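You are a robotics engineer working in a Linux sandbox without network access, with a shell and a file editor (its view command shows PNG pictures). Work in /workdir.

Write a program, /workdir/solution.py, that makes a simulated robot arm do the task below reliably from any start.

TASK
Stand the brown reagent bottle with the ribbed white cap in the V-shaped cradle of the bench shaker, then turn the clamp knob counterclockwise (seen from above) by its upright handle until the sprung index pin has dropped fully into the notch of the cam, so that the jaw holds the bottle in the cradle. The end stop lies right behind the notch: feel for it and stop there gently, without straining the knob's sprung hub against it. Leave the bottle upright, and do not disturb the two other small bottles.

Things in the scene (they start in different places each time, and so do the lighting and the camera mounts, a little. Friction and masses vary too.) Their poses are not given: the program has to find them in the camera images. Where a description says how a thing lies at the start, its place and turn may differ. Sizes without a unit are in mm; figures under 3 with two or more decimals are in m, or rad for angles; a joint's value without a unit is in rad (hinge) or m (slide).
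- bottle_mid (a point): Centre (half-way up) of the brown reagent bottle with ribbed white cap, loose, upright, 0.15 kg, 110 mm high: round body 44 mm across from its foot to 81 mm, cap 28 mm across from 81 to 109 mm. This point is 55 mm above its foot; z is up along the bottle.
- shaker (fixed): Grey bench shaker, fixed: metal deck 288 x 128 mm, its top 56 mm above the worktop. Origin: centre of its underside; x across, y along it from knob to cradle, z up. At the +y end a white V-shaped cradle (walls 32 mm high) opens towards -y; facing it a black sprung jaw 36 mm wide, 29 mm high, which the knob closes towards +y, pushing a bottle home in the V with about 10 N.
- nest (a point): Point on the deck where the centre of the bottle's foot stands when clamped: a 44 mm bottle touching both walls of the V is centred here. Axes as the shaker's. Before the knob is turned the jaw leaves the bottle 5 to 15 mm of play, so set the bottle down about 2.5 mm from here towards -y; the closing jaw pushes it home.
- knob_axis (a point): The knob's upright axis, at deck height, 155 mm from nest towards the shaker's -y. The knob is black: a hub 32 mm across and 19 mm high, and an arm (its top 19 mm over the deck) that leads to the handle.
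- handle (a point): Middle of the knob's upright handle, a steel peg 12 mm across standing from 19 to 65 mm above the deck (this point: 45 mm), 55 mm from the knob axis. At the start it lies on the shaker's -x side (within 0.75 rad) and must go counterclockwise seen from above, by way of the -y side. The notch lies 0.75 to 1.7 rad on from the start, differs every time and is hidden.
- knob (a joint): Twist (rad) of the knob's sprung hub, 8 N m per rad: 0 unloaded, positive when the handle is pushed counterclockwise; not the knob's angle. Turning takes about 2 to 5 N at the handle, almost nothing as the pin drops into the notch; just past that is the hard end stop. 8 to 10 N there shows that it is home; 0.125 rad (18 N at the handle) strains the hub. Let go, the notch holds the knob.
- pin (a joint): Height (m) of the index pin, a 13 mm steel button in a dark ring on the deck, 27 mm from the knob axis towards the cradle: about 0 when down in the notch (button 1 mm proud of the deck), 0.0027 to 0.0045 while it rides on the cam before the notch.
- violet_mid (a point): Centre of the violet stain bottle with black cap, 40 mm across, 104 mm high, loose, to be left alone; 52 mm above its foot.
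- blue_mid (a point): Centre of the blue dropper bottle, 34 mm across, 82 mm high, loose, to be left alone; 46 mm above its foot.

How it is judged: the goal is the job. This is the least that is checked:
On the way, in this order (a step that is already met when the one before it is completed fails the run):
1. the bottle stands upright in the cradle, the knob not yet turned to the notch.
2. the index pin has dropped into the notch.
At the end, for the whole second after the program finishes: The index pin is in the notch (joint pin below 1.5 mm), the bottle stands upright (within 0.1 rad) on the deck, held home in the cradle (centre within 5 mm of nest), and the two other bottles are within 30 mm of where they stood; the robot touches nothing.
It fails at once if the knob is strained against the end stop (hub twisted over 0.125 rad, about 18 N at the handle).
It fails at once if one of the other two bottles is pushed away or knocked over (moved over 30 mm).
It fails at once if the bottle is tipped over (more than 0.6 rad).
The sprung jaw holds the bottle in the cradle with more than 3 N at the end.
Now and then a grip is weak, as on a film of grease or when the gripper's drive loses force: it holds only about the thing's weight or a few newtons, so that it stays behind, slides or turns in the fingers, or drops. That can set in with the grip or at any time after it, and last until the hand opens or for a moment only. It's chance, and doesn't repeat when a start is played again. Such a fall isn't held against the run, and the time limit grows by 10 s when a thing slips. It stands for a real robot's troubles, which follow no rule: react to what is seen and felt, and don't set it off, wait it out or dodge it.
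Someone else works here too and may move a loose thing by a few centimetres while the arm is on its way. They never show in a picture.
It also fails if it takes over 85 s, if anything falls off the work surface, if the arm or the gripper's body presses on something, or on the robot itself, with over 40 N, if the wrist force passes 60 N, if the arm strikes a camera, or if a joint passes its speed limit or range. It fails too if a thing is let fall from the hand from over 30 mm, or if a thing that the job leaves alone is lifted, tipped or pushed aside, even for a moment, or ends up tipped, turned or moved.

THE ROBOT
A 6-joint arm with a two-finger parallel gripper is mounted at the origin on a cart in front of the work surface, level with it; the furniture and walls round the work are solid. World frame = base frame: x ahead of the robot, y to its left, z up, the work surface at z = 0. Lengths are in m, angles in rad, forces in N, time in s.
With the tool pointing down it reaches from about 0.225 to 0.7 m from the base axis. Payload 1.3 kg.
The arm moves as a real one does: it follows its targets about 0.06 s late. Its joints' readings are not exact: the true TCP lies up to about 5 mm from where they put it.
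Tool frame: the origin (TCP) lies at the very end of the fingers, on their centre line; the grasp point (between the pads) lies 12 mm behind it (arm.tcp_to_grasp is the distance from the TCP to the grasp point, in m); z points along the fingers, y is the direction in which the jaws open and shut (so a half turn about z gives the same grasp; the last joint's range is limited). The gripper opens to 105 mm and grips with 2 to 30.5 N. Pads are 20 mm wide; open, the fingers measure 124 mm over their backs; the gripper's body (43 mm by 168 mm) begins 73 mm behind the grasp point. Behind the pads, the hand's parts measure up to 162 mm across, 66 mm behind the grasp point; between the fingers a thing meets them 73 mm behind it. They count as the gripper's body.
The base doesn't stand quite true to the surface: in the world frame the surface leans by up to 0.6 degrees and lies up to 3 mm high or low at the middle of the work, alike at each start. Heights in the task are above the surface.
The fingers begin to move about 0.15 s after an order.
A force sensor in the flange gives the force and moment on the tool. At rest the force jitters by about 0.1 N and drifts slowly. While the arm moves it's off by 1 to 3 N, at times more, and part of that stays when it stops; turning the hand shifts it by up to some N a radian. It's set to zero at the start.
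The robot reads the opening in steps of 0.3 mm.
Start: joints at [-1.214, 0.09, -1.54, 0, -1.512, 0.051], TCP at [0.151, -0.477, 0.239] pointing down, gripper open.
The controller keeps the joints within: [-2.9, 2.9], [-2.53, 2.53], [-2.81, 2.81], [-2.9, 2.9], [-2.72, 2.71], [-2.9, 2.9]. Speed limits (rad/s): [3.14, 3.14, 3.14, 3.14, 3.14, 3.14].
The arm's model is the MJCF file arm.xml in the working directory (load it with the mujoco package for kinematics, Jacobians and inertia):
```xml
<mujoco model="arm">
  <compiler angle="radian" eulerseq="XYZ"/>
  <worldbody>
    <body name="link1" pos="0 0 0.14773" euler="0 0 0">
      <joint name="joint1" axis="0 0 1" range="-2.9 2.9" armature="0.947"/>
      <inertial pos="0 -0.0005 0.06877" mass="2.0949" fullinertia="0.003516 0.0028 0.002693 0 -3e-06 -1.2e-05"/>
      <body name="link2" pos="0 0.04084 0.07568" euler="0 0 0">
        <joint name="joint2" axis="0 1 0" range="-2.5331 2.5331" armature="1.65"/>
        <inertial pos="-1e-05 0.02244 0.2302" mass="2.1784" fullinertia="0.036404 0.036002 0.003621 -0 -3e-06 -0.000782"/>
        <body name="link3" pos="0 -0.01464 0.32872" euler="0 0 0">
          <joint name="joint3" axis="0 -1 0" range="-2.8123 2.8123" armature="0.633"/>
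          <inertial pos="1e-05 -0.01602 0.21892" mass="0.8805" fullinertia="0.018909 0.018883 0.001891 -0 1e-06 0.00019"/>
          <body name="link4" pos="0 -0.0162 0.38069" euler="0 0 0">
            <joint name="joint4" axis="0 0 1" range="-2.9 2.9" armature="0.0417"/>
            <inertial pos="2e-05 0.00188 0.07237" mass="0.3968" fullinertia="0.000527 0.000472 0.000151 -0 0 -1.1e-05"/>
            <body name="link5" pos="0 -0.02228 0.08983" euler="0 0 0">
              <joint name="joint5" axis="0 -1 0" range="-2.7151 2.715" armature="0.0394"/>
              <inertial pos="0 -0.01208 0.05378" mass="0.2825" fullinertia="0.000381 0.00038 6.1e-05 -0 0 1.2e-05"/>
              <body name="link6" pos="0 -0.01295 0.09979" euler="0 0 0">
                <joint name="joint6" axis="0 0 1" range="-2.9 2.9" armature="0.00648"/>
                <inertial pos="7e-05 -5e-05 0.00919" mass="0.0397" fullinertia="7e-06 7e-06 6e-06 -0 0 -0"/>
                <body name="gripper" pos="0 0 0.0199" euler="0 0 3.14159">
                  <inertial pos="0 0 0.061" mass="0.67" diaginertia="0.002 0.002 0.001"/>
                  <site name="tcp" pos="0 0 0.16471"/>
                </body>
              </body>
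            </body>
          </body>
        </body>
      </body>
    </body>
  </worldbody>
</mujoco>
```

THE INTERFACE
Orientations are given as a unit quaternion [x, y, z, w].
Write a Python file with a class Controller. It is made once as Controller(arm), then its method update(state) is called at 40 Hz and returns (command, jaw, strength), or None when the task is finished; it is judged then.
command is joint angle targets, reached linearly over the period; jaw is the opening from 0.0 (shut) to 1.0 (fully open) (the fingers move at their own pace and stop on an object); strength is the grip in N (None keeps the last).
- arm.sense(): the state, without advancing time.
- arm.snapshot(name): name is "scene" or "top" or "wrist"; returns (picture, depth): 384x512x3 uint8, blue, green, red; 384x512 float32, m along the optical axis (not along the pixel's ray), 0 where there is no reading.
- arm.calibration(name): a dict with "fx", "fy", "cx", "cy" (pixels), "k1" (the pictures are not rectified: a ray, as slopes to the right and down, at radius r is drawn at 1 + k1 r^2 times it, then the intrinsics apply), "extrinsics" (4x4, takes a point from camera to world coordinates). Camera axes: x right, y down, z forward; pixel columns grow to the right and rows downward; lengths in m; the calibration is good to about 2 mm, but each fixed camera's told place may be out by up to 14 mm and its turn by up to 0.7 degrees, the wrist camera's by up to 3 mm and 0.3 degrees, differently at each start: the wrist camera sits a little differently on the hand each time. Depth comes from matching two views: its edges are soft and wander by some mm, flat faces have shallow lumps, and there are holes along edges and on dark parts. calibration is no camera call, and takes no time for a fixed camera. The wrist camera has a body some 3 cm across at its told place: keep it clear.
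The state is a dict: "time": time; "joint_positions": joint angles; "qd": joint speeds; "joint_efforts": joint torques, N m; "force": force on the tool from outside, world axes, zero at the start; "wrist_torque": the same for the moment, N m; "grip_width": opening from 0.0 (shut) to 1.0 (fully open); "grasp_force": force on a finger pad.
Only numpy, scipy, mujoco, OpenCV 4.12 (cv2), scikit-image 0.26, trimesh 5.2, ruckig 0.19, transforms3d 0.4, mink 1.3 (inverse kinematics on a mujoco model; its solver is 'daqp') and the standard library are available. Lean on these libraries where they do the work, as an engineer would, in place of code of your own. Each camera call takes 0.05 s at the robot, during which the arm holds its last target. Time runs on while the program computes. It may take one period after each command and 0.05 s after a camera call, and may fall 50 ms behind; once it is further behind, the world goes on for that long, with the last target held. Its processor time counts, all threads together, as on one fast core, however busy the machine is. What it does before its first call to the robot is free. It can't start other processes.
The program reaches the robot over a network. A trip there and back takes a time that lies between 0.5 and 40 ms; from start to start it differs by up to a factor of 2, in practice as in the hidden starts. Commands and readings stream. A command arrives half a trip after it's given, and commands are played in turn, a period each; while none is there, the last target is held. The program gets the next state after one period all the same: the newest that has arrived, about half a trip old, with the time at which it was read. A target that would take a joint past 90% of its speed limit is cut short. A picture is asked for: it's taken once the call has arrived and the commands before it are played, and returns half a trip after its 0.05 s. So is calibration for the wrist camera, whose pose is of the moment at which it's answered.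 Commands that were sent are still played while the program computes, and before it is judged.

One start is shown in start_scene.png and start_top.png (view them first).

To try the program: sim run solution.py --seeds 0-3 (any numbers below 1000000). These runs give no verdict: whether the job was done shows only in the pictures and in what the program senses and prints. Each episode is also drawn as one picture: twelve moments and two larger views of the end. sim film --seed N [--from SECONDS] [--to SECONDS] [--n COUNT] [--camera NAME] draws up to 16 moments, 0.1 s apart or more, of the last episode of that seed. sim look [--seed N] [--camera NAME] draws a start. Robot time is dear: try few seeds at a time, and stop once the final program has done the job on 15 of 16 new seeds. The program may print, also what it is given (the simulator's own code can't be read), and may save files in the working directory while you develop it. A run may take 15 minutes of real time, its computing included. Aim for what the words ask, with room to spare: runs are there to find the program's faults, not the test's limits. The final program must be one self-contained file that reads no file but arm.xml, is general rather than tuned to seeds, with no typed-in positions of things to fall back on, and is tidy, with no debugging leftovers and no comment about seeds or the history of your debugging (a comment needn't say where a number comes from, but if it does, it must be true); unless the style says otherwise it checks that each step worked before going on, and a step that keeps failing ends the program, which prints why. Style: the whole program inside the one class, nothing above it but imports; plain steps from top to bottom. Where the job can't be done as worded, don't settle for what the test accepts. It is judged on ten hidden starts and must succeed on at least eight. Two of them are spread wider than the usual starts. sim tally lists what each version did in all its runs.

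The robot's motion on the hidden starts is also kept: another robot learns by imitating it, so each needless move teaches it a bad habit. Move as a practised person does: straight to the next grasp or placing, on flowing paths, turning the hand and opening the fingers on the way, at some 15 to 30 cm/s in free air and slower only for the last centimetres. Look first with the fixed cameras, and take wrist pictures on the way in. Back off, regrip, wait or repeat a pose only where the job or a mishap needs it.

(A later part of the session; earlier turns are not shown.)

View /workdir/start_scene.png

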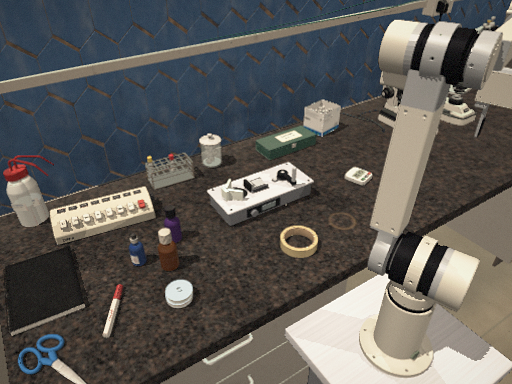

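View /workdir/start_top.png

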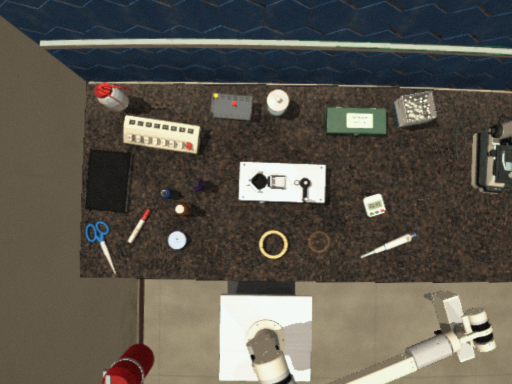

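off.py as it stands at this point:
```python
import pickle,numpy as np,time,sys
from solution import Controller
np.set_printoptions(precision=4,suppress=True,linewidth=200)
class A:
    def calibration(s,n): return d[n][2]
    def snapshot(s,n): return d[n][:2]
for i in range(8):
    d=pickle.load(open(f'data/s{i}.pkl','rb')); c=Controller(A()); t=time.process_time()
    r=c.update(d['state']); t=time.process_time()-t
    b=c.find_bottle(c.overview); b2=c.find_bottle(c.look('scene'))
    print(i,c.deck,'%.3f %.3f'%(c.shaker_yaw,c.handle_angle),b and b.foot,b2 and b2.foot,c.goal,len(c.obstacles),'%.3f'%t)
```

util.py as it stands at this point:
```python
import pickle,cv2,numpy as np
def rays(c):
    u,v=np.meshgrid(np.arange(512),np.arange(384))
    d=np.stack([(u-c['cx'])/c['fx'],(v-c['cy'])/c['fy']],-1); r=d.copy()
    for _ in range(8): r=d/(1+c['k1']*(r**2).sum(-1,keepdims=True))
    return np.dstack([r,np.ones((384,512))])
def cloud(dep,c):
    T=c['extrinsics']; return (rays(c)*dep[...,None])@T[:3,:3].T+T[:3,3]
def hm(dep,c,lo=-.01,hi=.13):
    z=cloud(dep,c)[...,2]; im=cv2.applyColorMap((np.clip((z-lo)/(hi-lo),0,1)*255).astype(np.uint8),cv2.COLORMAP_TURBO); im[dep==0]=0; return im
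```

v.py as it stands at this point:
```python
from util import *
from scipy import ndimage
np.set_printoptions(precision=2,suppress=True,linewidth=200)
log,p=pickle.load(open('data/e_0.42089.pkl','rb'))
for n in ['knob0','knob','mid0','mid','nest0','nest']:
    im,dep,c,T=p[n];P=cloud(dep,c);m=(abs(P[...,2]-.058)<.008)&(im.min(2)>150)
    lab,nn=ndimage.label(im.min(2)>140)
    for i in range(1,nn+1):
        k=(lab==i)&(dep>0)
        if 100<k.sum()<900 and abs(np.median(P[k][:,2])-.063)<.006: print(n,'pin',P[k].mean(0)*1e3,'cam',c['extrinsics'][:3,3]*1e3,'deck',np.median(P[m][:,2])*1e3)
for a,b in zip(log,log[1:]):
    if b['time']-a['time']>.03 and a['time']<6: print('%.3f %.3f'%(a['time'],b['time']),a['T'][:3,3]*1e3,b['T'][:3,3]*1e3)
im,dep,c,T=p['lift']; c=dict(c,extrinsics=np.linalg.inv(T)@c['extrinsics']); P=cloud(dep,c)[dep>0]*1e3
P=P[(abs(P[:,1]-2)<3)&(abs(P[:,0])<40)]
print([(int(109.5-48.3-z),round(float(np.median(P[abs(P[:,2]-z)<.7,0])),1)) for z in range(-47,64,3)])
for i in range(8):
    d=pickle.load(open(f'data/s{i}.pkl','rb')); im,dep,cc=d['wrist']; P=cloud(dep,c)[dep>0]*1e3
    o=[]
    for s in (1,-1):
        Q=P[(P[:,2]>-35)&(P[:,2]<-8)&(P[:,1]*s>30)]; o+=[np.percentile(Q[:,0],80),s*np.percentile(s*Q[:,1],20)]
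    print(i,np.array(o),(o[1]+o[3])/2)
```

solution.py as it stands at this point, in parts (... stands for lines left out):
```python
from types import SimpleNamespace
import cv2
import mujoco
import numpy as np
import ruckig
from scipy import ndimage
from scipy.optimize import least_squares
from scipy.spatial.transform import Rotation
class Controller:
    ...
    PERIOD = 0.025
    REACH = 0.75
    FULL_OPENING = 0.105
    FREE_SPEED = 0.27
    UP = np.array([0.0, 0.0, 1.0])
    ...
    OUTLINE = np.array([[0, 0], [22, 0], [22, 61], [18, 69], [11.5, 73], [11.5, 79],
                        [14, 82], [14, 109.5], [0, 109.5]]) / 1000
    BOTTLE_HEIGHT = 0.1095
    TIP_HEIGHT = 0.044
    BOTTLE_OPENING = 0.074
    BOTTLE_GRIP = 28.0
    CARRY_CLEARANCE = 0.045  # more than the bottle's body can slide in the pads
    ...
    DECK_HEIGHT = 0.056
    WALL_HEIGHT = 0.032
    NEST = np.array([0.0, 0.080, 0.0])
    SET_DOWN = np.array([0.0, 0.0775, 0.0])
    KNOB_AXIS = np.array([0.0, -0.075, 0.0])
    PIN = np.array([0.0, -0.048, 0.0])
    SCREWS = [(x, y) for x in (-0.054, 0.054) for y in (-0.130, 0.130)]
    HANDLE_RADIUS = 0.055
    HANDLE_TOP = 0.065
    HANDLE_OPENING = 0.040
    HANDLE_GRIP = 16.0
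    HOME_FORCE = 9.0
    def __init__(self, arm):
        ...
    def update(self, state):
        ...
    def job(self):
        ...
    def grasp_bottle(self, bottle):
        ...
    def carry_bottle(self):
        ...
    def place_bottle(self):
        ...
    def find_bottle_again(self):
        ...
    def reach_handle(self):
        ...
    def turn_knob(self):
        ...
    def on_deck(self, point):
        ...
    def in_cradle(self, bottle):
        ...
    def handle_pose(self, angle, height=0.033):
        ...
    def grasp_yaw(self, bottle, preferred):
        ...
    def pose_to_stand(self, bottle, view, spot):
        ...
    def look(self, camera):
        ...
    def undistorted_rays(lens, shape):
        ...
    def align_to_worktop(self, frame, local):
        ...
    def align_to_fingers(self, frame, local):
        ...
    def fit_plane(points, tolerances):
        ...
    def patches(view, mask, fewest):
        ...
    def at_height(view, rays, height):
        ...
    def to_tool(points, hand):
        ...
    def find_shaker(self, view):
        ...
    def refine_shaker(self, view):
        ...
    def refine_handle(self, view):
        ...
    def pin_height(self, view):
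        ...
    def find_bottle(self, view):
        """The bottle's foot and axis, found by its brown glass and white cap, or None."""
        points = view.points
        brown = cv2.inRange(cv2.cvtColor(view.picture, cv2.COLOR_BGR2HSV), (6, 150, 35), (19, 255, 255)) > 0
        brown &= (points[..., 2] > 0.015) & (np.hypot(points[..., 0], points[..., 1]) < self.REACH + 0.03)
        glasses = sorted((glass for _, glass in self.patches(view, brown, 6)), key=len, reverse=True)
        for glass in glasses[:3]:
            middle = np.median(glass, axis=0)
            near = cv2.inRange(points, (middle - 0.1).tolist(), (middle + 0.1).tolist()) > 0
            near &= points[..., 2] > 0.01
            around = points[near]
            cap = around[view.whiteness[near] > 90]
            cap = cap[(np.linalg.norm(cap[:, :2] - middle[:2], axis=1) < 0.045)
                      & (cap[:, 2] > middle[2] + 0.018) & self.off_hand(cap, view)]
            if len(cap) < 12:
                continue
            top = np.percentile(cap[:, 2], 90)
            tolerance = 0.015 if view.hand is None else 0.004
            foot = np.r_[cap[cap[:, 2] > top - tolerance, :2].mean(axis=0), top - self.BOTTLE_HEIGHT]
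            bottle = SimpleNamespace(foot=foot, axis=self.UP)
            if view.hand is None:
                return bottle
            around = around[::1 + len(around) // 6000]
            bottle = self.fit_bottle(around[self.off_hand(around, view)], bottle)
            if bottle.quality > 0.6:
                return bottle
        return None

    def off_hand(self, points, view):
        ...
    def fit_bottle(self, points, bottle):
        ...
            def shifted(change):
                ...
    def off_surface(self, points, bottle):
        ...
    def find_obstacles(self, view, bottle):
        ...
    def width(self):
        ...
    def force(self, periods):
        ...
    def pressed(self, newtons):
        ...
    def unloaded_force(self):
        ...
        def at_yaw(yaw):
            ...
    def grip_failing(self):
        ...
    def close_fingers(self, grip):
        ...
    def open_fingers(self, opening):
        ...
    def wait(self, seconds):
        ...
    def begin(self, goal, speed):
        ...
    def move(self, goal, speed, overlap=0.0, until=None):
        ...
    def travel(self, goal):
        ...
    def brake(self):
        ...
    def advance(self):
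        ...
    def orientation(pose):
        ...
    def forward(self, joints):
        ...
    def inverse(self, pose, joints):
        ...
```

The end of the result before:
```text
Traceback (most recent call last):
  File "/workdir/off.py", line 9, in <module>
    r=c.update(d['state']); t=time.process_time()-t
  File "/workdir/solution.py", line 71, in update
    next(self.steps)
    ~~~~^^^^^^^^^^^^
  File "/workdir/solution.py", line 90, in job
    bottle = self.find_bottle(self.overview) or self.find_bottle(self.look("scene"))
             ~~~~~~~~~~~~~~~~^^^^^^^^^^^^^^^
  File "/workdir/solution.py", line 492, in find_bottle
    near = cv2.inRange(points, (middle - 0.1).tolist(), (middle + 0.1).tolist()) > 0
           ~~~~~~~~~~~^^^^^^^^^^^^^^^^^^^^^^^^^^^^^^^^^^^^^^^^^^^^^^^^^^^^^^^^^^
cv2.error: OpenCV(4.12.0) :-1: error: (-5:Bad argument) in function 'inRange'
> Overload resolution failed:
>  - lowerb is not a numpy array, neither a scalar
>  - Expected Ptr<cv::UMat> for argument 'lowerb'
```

```bash
cd /workdir; sed -i 's/middle = np.median(glass, axis=0)$/middle = np.median(glass, axis=0).astype(float)/; s/(middle - 0.1).tolist(), (middle + 0.1).tolist()/middle - 0.1, middle + 0.1/' solution.py; python3 off.py
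cat > off2.py <<'E'
import pickle,numpy as np,time,sys
from solution import Controller
np.set_printoptions(precision=4,suppress=True,linewidth=200)
log,p=pickle.load(open('data/e_0.42089.pkl','rb'))
d=pickle.load(open(f'data/s6.pkl','rb'))
class A:
    def calibration(s,n): return d[n][2]
    def snapshot(s,n): return d[n][:2]
c=Controller(A()); c.update(d['state']); d0=c.deck.copy(),c.shaker_yaw
for n in ['bottle','pre','held','lift','knob','mid','nest','a','b','c','d']:
    d['wrist']=p[n]; c.state['grip_width']={'pre':.65}.get(n,1 if n in('bottle','knob','mid','nest') else .415); c.deck,c.shaker_yaw=d0
    if n=='pre': c.mount_error=None; 
    t=time.process_time(); v=c.look('wrist'); t1=time.process_time(); b=c.find_bottle(v); t2=time.process_time(); r=c.refine_shaker(v); t3=time.process_time()
    print(n,b and (b.foot,b.axis,b.quality,c.to_tool(b.foot,v.hand)),r and (c.deck,c.shaker_yaw,c.marks,c.refine_handle(v),c.handle_angle),np.diff([t,t1,t2,t3]),c.mount_error)
    if n=='bottle': m=c.mount_error
    c.mount_error=m
E
python3 off2.py
```

```text
0 [ 0.6188 -0.0726  0.056 ] -0.300 0.619 [ 0.4624  0.1846 -0.005 ] [ 0.4473  0.1704 -0.0006] [ 0.4624  0.1846  0.2372 -0.3002  0.    ] 11227 0.030
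1 [0.6188 0.0116 0.056 ] 0.223 -0.316 [ 0.5313  0.3907 -0.0005] [ 0.5423  0.3841 -0.0027] [0.5313 0.3907 0.2372 0.2227 0.    ] 11647 0.030
2 [ 0.4884 -0.0526  0.056 ] -0.250 0.280 [0.4914 0.2616 0.001 ] [ 0.4829  0.2692 -0.0017] [ 0.4914  0.2616  0.2372 -0.25    0.    ] 11114 0.030
3 [ 0.6025 -0.1611  0.056 ] 0.021 -0.465 [ 0.51    0.2347 -0.0036] [ 0.5084  0.2441 -0.0027] [0.51   0.2347 0.2372 0.0206 0.    ] 11257 0.030
4 [0.585  0.0073 0.056 ] -0.263 -0.013 [ 0.532   0.2641 -0.0012] None [ 0.532   0.2641  0.2372 -0.2633  0.    ] 11289 0.030
5 [ 0.5598 -0.0799  0.056 ] -0.149 -0.591 [ 0.592   0.3382 -0.0047] [ 0.5969  0.35   -0.0028] [ 0.592   0.3382  0.2372 -0.1492  0.    ] 11048 0.031
6 [ 0.5769 -0.0801  0.056 ] -0.085 0.539 None [ 0.6376  0.1734 -0.0034] [ 0.6376  0.1734  0.2372 -0.0849  0.    ] 11533 0.038
7 [ 0.5831 -0.1021  0.056 ] -0.169 0.012 [ 0.4898  0.2545 -0.0021] [ 0.4969  0.2537 -0.002 ] [ 0.4898  0.2545  0.2372 -0.1686  0.    ] 11864 0.031
bottle (array([0.6353, 0.1597, 0.0018]), array([-0.0099,  0.0081,  0.9999]), np.float64(0.9363867684478372), array([-0.0014, -0.0018,  0.1692])) False [0.0041 0.0156 0.0164] [0.0005 0.0012 0.    ]
pre (array([0.6317, 0.1585, 0.0017]), array([-0.0114,  0.0073,  0.9999]), np.float64(0.9718670076726342), array([-0.0047,  0.0001,  0.0482])) False [0.0023 0.0171 0.0006] [0.004  0.0003 0.    ]
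held (array([0.6353, 0.1583, 0.0016]), array([-0.0134,  0.0027,  0.9999]), np.float64(0.984251968503937), array([-0.0011,  0.0004,  0.0482])) False [0.0012 0.0165 0.0006] [0.0005 0.0012 0.    ]
lift (array([0.6378, 0.1585, 0.1066]), array([-0.0247, -0.0015,  0.9997]), np.float64(0.9912536443148688), array([ 0.0026, -0.    ,  0.0612])) (array([ 0.591 , -0.0889,  0.0596]), np.float64(-0.08705468904241111), (2, np.float64(0.00020464534508329887)), False, np.float64(0.5387479811010962)) [0.0012 0.0132 0.0145] [0.0005 0.0012 0.    ]
knob None (array([ 0.5887, -0.087 ,  0.0587]), np.float64(-0.08923115212821739), (4, np.float64(0.0005822503255544872)), True, np.float64(0.529430624403014)) [0.0012 0.002  0.0136] [0.0005 0.0012 0.    ]
mid None (array([ 0.5888, -0.0879,  0.0587]), np.float64(-0.08948330355161098), (6, np.float64(0.0015275746783079544)), False, np.float64(0.529430624403014)) [0.0012 0.0029 0.0135] [0.0005 0.0012 0.    ]
nest (array([ 0.6528,  0.1418, -0.0617]), array([-0.2206,  0.0996,  0.9703]), np.float64(0.7060439560439561), array([ 0.0952, -0.1657,  0.1907])) (array([ 0.5894, -0.0886,  0.0589]), np.float64(-0.0879757212985065), (3, np.float64(0.0009331197868125627)), False, np.float64(0.529430624403014)) [0.0019 0.016  0.0134] [0.0005 0.0012 0.    ]
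a (array([ 0.5577, -0.0159,  0.0995]), array([-0.0291,  0.0043,  0.9996]), np.float64(0.9845679012345679), array([0.0024, 0.0004, 0.0612])) (array([ 0.5891, -0.0883,  0.0587]), np.float64(-0.08860030501739233), (4, np.float64(0.0008223954209251346)), False, np.float64(0.529430624403014)) [0.001  0.0138 0.0138] [0.0005 0.0012 0.    ]
b (array([ 0.5971, -0.0189,  0.099 ]), array([-0.0297, -0.0001,  0.9996]), np.float64(0.9691358024691358), array([ 0.0026, -0.0001,  0.0612])) (array([ 0.5896, -0.0883,  0.0591]), np.float64(-0.08907822610768829), (3, np.float64(0.0008997881150215955)), False, np.float64(0.529430624403014)) [0.0012 0.0143 0.014 ] [0.0005 0.0012 0.    ]
c (array([ 0.5966, -0.0209,  0.0991]), array([-0.0224,  0.022 ,  0.9995]), np.float64(0.9786585365853658), array([0.0026, 0.0001, 0.0612])) (array([ 0.5897, -0.0878,  0.0592]), np.float64(-0.08941955023293519), (3, np.float64(0.0008262981174384754)), False, np.float64(0.529430624403014)) [0.0012 0.0136 0.0148] [0.0005 0.0012 0.    ]
d (array([0.5975, 0.0131, 0.0986]), array([0.0016, 0.0254, 0.9997]), np.float64(0.9752321981424149), array([0.0022, 0.0001, 0.0612])) (array([ 0.5902, -0.0882,  0.059 ]), np.float64(-0.08818518367771319), (2, np.float64(0.0003178102575386121)), False, np.float64(0.529430624403014)) [0.0016 0.014  0.0136] [0.0005 0.0012 0.    ]
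```

```bash
cd /workdir; cat > v.py <<'E'
from util import *
from solution import Controller
class A:
    def calibration(s,n): return d[n][2]
    def snapshot(s,n): return d[n][:2]
o=[]
for i in range(8):
    d=pickle.load(open(f'data/s{i}.pkl','rb')); c=Controller(A()); c.update(d['state']); v=c.overview
    f=c.goal[:2]; m=(np.linalg.norm(v.points[...,:2]-f,axis=2)<.04)&(v.points[...,2]>.015)
    hsv=cv2.cvtColor(v.picture,cv2.COLOR_BGR2HSV); h=hsv[m]; k=(h[:,0]>=4)&(h[:,0]<=20)
    print(i,m.sum(),[(k&(h[:,1]>s)&(h[:,2]>30)).sum() for s in (90,110,130,150,170)],(v.whiteness[m]>90).sum(),v.whiteness[m].max())
    y,x=np.argwhere(m).mean(0).astype(int); o.append(cv2.resize(v.picture[y-14:y+14,x-14:x+14],None,fx=10,fy=10,interpolation=0))
cv2.imwrite('pics/v.png',np.vstack([np.hstack(o[:4]),np.hstack(o[4:])]))
E
python3 v.py
```

View /workdir/pics/v.png

```text
0 166 [np.int64(71), np.int64(60), np.int64(48), np.int64(41), np.int64(23)] 69 235
1 235 [np.int64(100), np.int64(85), np.int64(81), np.int64(66), np.int64(50)] 78 238
2 205 [np.int64(88), np.int64(79), np.int64(65), np.int64(53), np.int64(39)] 62 240
3 190 [np.int64(80), np.int64(74), np.int64(67), np.int64(53), np.int64(35)] 58 238
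4 207 [np.int64(86), np.int64(82), np.int64(62), np.int64(53), np.int64(43)] 70 241
5 164 [np.int64(88), np.int64(82), np.int64(71), np.int64(61), np.int64(54)] 30 240
6 105 [np.int64(44), np.int64(36), np.int64(25), np.int64(2), np.int64(0)] 45 240
7 135 [np.int64(49), np.int64(44), np.int64(38), np.int64(33), np.int64(28)] 70 239
```

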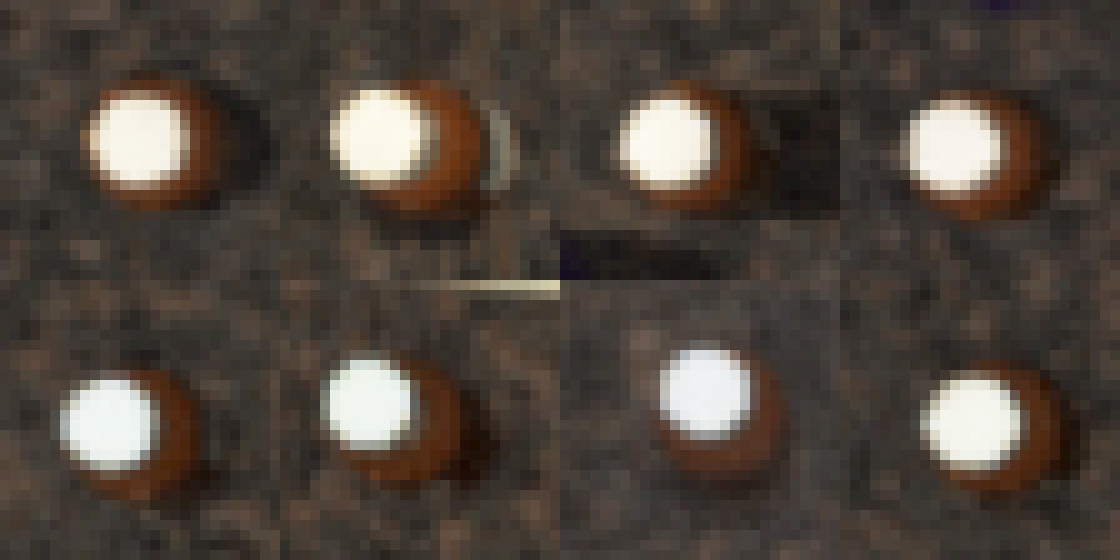

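```bash
cd /workdir; python3 - <<'E'
s=open('solution.py').read()
s=s.replace("(6, 150, 35), (19, 255, 255)","(5, 95, 30), (19, 255, 255)").replace("brown &= (points[..., 2] > 0.015)","brown &= (points[..., 2] > 0.022)").replace("glasses[:3]","glasses[:6]")
s=s.replace('''            bottle = SimpleNamespace(foot=foot, axis=self.UP)
''','''            if foot[2] < -0.018:
                continue
            bottle = SimpleNamespace(foot=foot, axis=self.UP)
''').replace("bottle.quality > 0.6","bottle.quality > 0.75")
open('solution.py','w').write(s)
E
python3 off.py; python3 off2.py | cut -c1-150
cat > go.sh <<'E'
cd /workdir; cat solution.py wrap.txt > dev.py; sim run dev.py --seeds $1
E
sh go.sh 0-1
```

```text
0 [ 0.6188 -0.0726  0.056 ] -0.300 0.619 [ 0.4624  0.1846 -0.005 ] [ 0.4473  0.1706 -0.0009] [ 0.4624  0.1846  0.2372 -0.3002  0.    ] 11227 0.021
1 [0.6188 0.0116 0.056 ] 0.223 -0.316 [ 0.5313  0.3907 -0.0005] [ 0.5422  0.3841 -0.0027] [0.5313 0.3907 0.2372 0.2227 0.    ] 11647 0.019
2 [ 0.4884 -0.0526  0.056 ] -0.250 0.280 [0.4914 0.2616 0.0005] [ 0.4829  0.2692 -0.0017] [ 0.4914  0.2616  0.2372 -0.25    0.    ] 11114 0.020
3 [ 0.6025 -0.1611  0.056 ] 0.021 -0.465 [ 0.51    0.2347 -0.0036] [ 0.5084  0.2441 -0.0027] [0.51   0.2347 0.2372 0.0206 0.    ] 11257 0.027
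4 [0.585  0.0073 0.056 ] -0.263 -0.013 [ 0.532   0.2641 -0.0012] [ 0.5303  0.2731 -0.0057] [ 0.532   0.2641  0.2372 -0.2633  0.    ] 11289 0.026
5 [ 0.5598 -0.0799  0.056 ] -0.149 -0.591 [ 0.592   0.3382 -0.0047] [ 0.5969  0.35   -0.0028] [ 0.592   0.3382  0.2372 -0.1492  0.    ] 11048 0.027
6 [ 0.5769 -0.0801  0.056 ] -0.085 0.539 [ 0.6218  0.1716 -0.0032] [ 0.6374  0.1735 -0.0037] [ 0.6218  0.1716  0.2372 -0.0849  0.    ] 11533 0.027
7 [ 0.5831 -0.1021  0.056 ] -0.169 0.012 [ 0.4898  0.2545 -0.0021] [ 0.4969  0.2537 -0.002 ] [ 0.4898  0.2545  0.2372 -0.1686  0.    ] 11864 0.022
bottle (array([0.6353, 0.1594, 0.0018]), array([-0.0115,  0.0125,  0.9999]), np.float64(0.9314720812182741), array([-0.0014, -0.0015,  0.1692])) False
pre (array([0.6317, 0.1585, 0.0016]), array([-0.0113,  0.0076,  0.9999]), np.float64(0.9770992366412213), array([-0.0047,  0.0001,  0.0483])) False [0
held (array([0.6351, 0.1582, 0.0016]), array([-0.0111,  0.0047,  0.9999]), np.float64(0.9895287958115183), array([-0.0013,  0.0005,  0.0483])) False [
lift (array([0.6378, 0.1585, 0.1066]), array([-0.0247, -0.0015,  0.9997]), np.float64(0.9912536443148688), array([ 0.0026, -0.    ,  0.0612])) (array(
knob None (array([ 0.5887, -0.087 ,  0.0587]), np.float64(-0.08923115212821739), (4, np.float64(0.0005822503255544872)), True, np.float64(0.5294306244
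mid None (array([ 0.5888, -0.0879,  0.0587]), np.float64(-0.08948330355161098), (6, np.float64(0.0015275746783079544)), False, np.float64(0.5294306244
nest None (array([ 0.5894, -0.0886,  0.0589]), np.float64(-0.0879757212985065), (3, np.float64(0.0009331197868125627)), False, np.float64(0.5294306244
a (array([ 0.5575, -0.0159,  0.0995]), array([-0.0265,  0.006 ,  0.9996]), np.float64(0.9814241486068112), array([0.0021, 0.0005, 0.0612])) (array([ 0
b (array([ 0.5971, -0.019 ,  0.099 ]), array([-0.03  ,  0.0005,  0.9996]), np.float64(0.9814241486068112), array([0.0025, 0.    , 0.0612])) (array([ 0
c (array([ 0.5966, -0.0211,  0.099 ]), array([-0.0219,  0.0249,  0.9994]), np.float64(0.9754601226993865), array([0.0028, 0.0002, 0.0612])) (array([ 0
d (array([0.5976, 0.013 , 0.0986]), array([0.0002, 0.0271, 0.9996]), np.float64(0.984472049689441), array([0.0024, 0.    , 0.0612])) (array([ 0.5902, 
seed 0: ran (17.87 s)
  peaks (forces smoothed over 0.04 s; joint_speed as a share of its limit): {'wrist_N': 10.31, 'joint_speed': 0.43}
  printed:
      shaker [ 0.6188 -0.0726  0.056 ] -0.300 0.619
      bottle (array([ 0.4624,  0.1846, -0.005 ], dtype=float32), array([0., 0., 1.]), -1.0, '') 4 ms
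    0.00 grasp_bottle
      bottle (array([ 0.4586,  0.1779, -0.0012]), array([-0.0053,  0.0079,  1.    ]), 0.94, array([-0.0025,  0.0084,  0.1584])) 12 ms
      bottle (array([ 0.4582,  0.1778, -0.0009]), array([-0.0059,  0.0075,  1.    ]), 0.98, array([ 0.0003, -0.    ,  0.0434])) 16 ms
    4.91 carry_bottle
      bottle (array([0.6417, 0.0005, 0.1383]), array([-0.0092,  0.0053,  0.9999]), 0.99, array([0.0001, 0.0003, 0.0434])) 16 ms
      shaker True [ 0.6201 -0.0765  0.0569] -0.286 (2, np.float64(0.0003964321949049627))
    6.83 place_bottle
      bottle (array([ 0.6454, -0.0041,  0.0562]), array([-0.0336,  0.029 ,  0.999 ]), 0.85, array([0.0033, 0.0013, 0.0427])) 20 ms
      from nest [ 3.8089 -3.3912 -0.68  ]
    8.86 reach_handle
      shaker True [ 0.6191 -0.0754  0.0568] -0.284 (3, np.float64(0.0002172572119554872))
      handle True 0.535 mount [-0.0012  0.0013  0.    ]
    11.79 turn_knob
      pin 0.96 mm angle 1.636
    15.82 move
    Done: the bottle is clamped and the pin is in the notch.
    16.57 
    tag 0.44612
seed 1: ran (21.14 s)
  peaks (forces smoothed over 0.04 s; joint_speed as a share of its limit): {'wrist_N': 10.31, 'joint_speed': 0.28}
  printed:
      shaker [0.6188 0.0116 0.056 ] 0.223 -0.316
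      bottle (array([ 0.5313,  0.3907, -0.0005], dtype=float32), array([0., 0., 1.]), -1.0, '') 4 ms
    0.00 grasp_bottle
      bottle (array([ 0.5432,  0.3816, -0.0015]), array([-0.0009,  0.0022,  1.    ]), 0.93, array([0.0109, 0.011 , 0.1617])) 12 ms
      bottle (array([ 0.5441,  0.3812, -0.0016]), array([-0.0119,  0.0143,  0.9998]), 0.98, array([ 0.0013, -0.    ,  0.043 ])) 12 ms
    5.98 carry_bottle
      bottle (array([0.6032, 0.0861, 0.1538]), array([-0.0162,  0.0038,  0.9999]), 0.98, array([0.0011, 0.0006, 0.0429])) 12 ms
      shaker True [0.6327 0.0044 0.0568] 0.225 (4, np.float64(0.001134310385236954))
    8.33 place_bottle
      bottle (array([0.6186, 0.0795, 0.0555]), array([-0.0393,  0.0119,  0.9992]), 0.9, array([0.0037, 0.0016, 0.0425])) 20 ms
      from nest [ 3.0254 -3.6721 -1.2988]
    10.63 reach_handle
      shaker True [0.632  0.005  0.0567] 0.228 (4, np.float64(0.0010530089769005652))
      handle True -0.218 mount [-0.0005 -0.0017  0.    ]
    13.46 turn_knob
      pin 0.90 mm angle 1.377
    19.08 move
    Done: the bottle is clamped and the pin is in the notch.
    19.84 
    tag 0.43605
seed 0 drawn, picture: /workdir/pics/film_12_0.png
seed 1 drawn, picture: /workdir/pics/film_12_1.png
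2 run
```

```bash
cd /workdir; cat > plot.py <<'E'
from util import *
import sys
def panel(t,ys,lo,hi,title,W=1500,H=200,step=None):
    im=np.full((H,W,3),255,np.uint8); X=lambda v:((v-t[0])/(t[-1]-t[0])*(W-1)); Y=lambda v:(H-1-(v-lo)/(hi-lo)*(H-1))
    for s in range(int(t[0])+1,int(t[-1])+1): cv2.line(im,(int(X(s)),0),(int(X(s)),H),(220,)*3); cv2.putText(im,str(s),(int(X(s)),H-3),0,.4,(0,0,0))
    for v in np.arange(lo,hi,step): cv2.line(im,(0,int(Y(v))),(W,int(Y(v))),(220,)*3); cv2.putText(im,'%g'%round(v,3),(0,int(Y(v))),0,.4,(0,0,0))
    for y,c in zip(ys,[(0,0,255),(0,160,0),(255,0,0),(0,0,0)]):
        k=np.isfinite(y)
        if k.any(): cv2.polylines(im,[np.c_[X(t[k]),Y(y[k])].astype(np.int32)],False,c,1,cv2.LINE_AA)
    cv2.putText(im,title,(40,14),0,.5,(0,0,0)); im[-1]=0; return im
if __name__=='__main__':
  o=[]
  for a in sys.argv[1:]:
    tag,*r=a.split(':'); log,pics,_=pickle.load(open(f'data/r_{tag}.pkl','rb'))
    if r: log=[l for l in log if float(r[0])<l['time']<float(r[1])]
    g=lambda k:np.array([l[k] for l in log]); t=g('time'); P=g('T')[:,:3,3]
    o+=[panel(t,list(g('force').T)+[g('push')],-12,14,tag+' force, push',step=2,H=280),panel(t,((P-g('pose')[:,:3])*1e3).T,-5,5,'track err',step=1),
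        panel(t,[np.linalg.norm(np.gradient(P,t,axis=0),axis=1),g('grip_width')*.105,P[:,2],g('grasp_force')/100],0,.35,'speed, width, z, grip/100',step=.05)]
  cv2.imwrite('pics/v.png',np.vstack(o))
E
python3 plot.py 0.44612 0.43605
```

View /workdir/pics/v.png

View /workdir/pics/film_12_0.png

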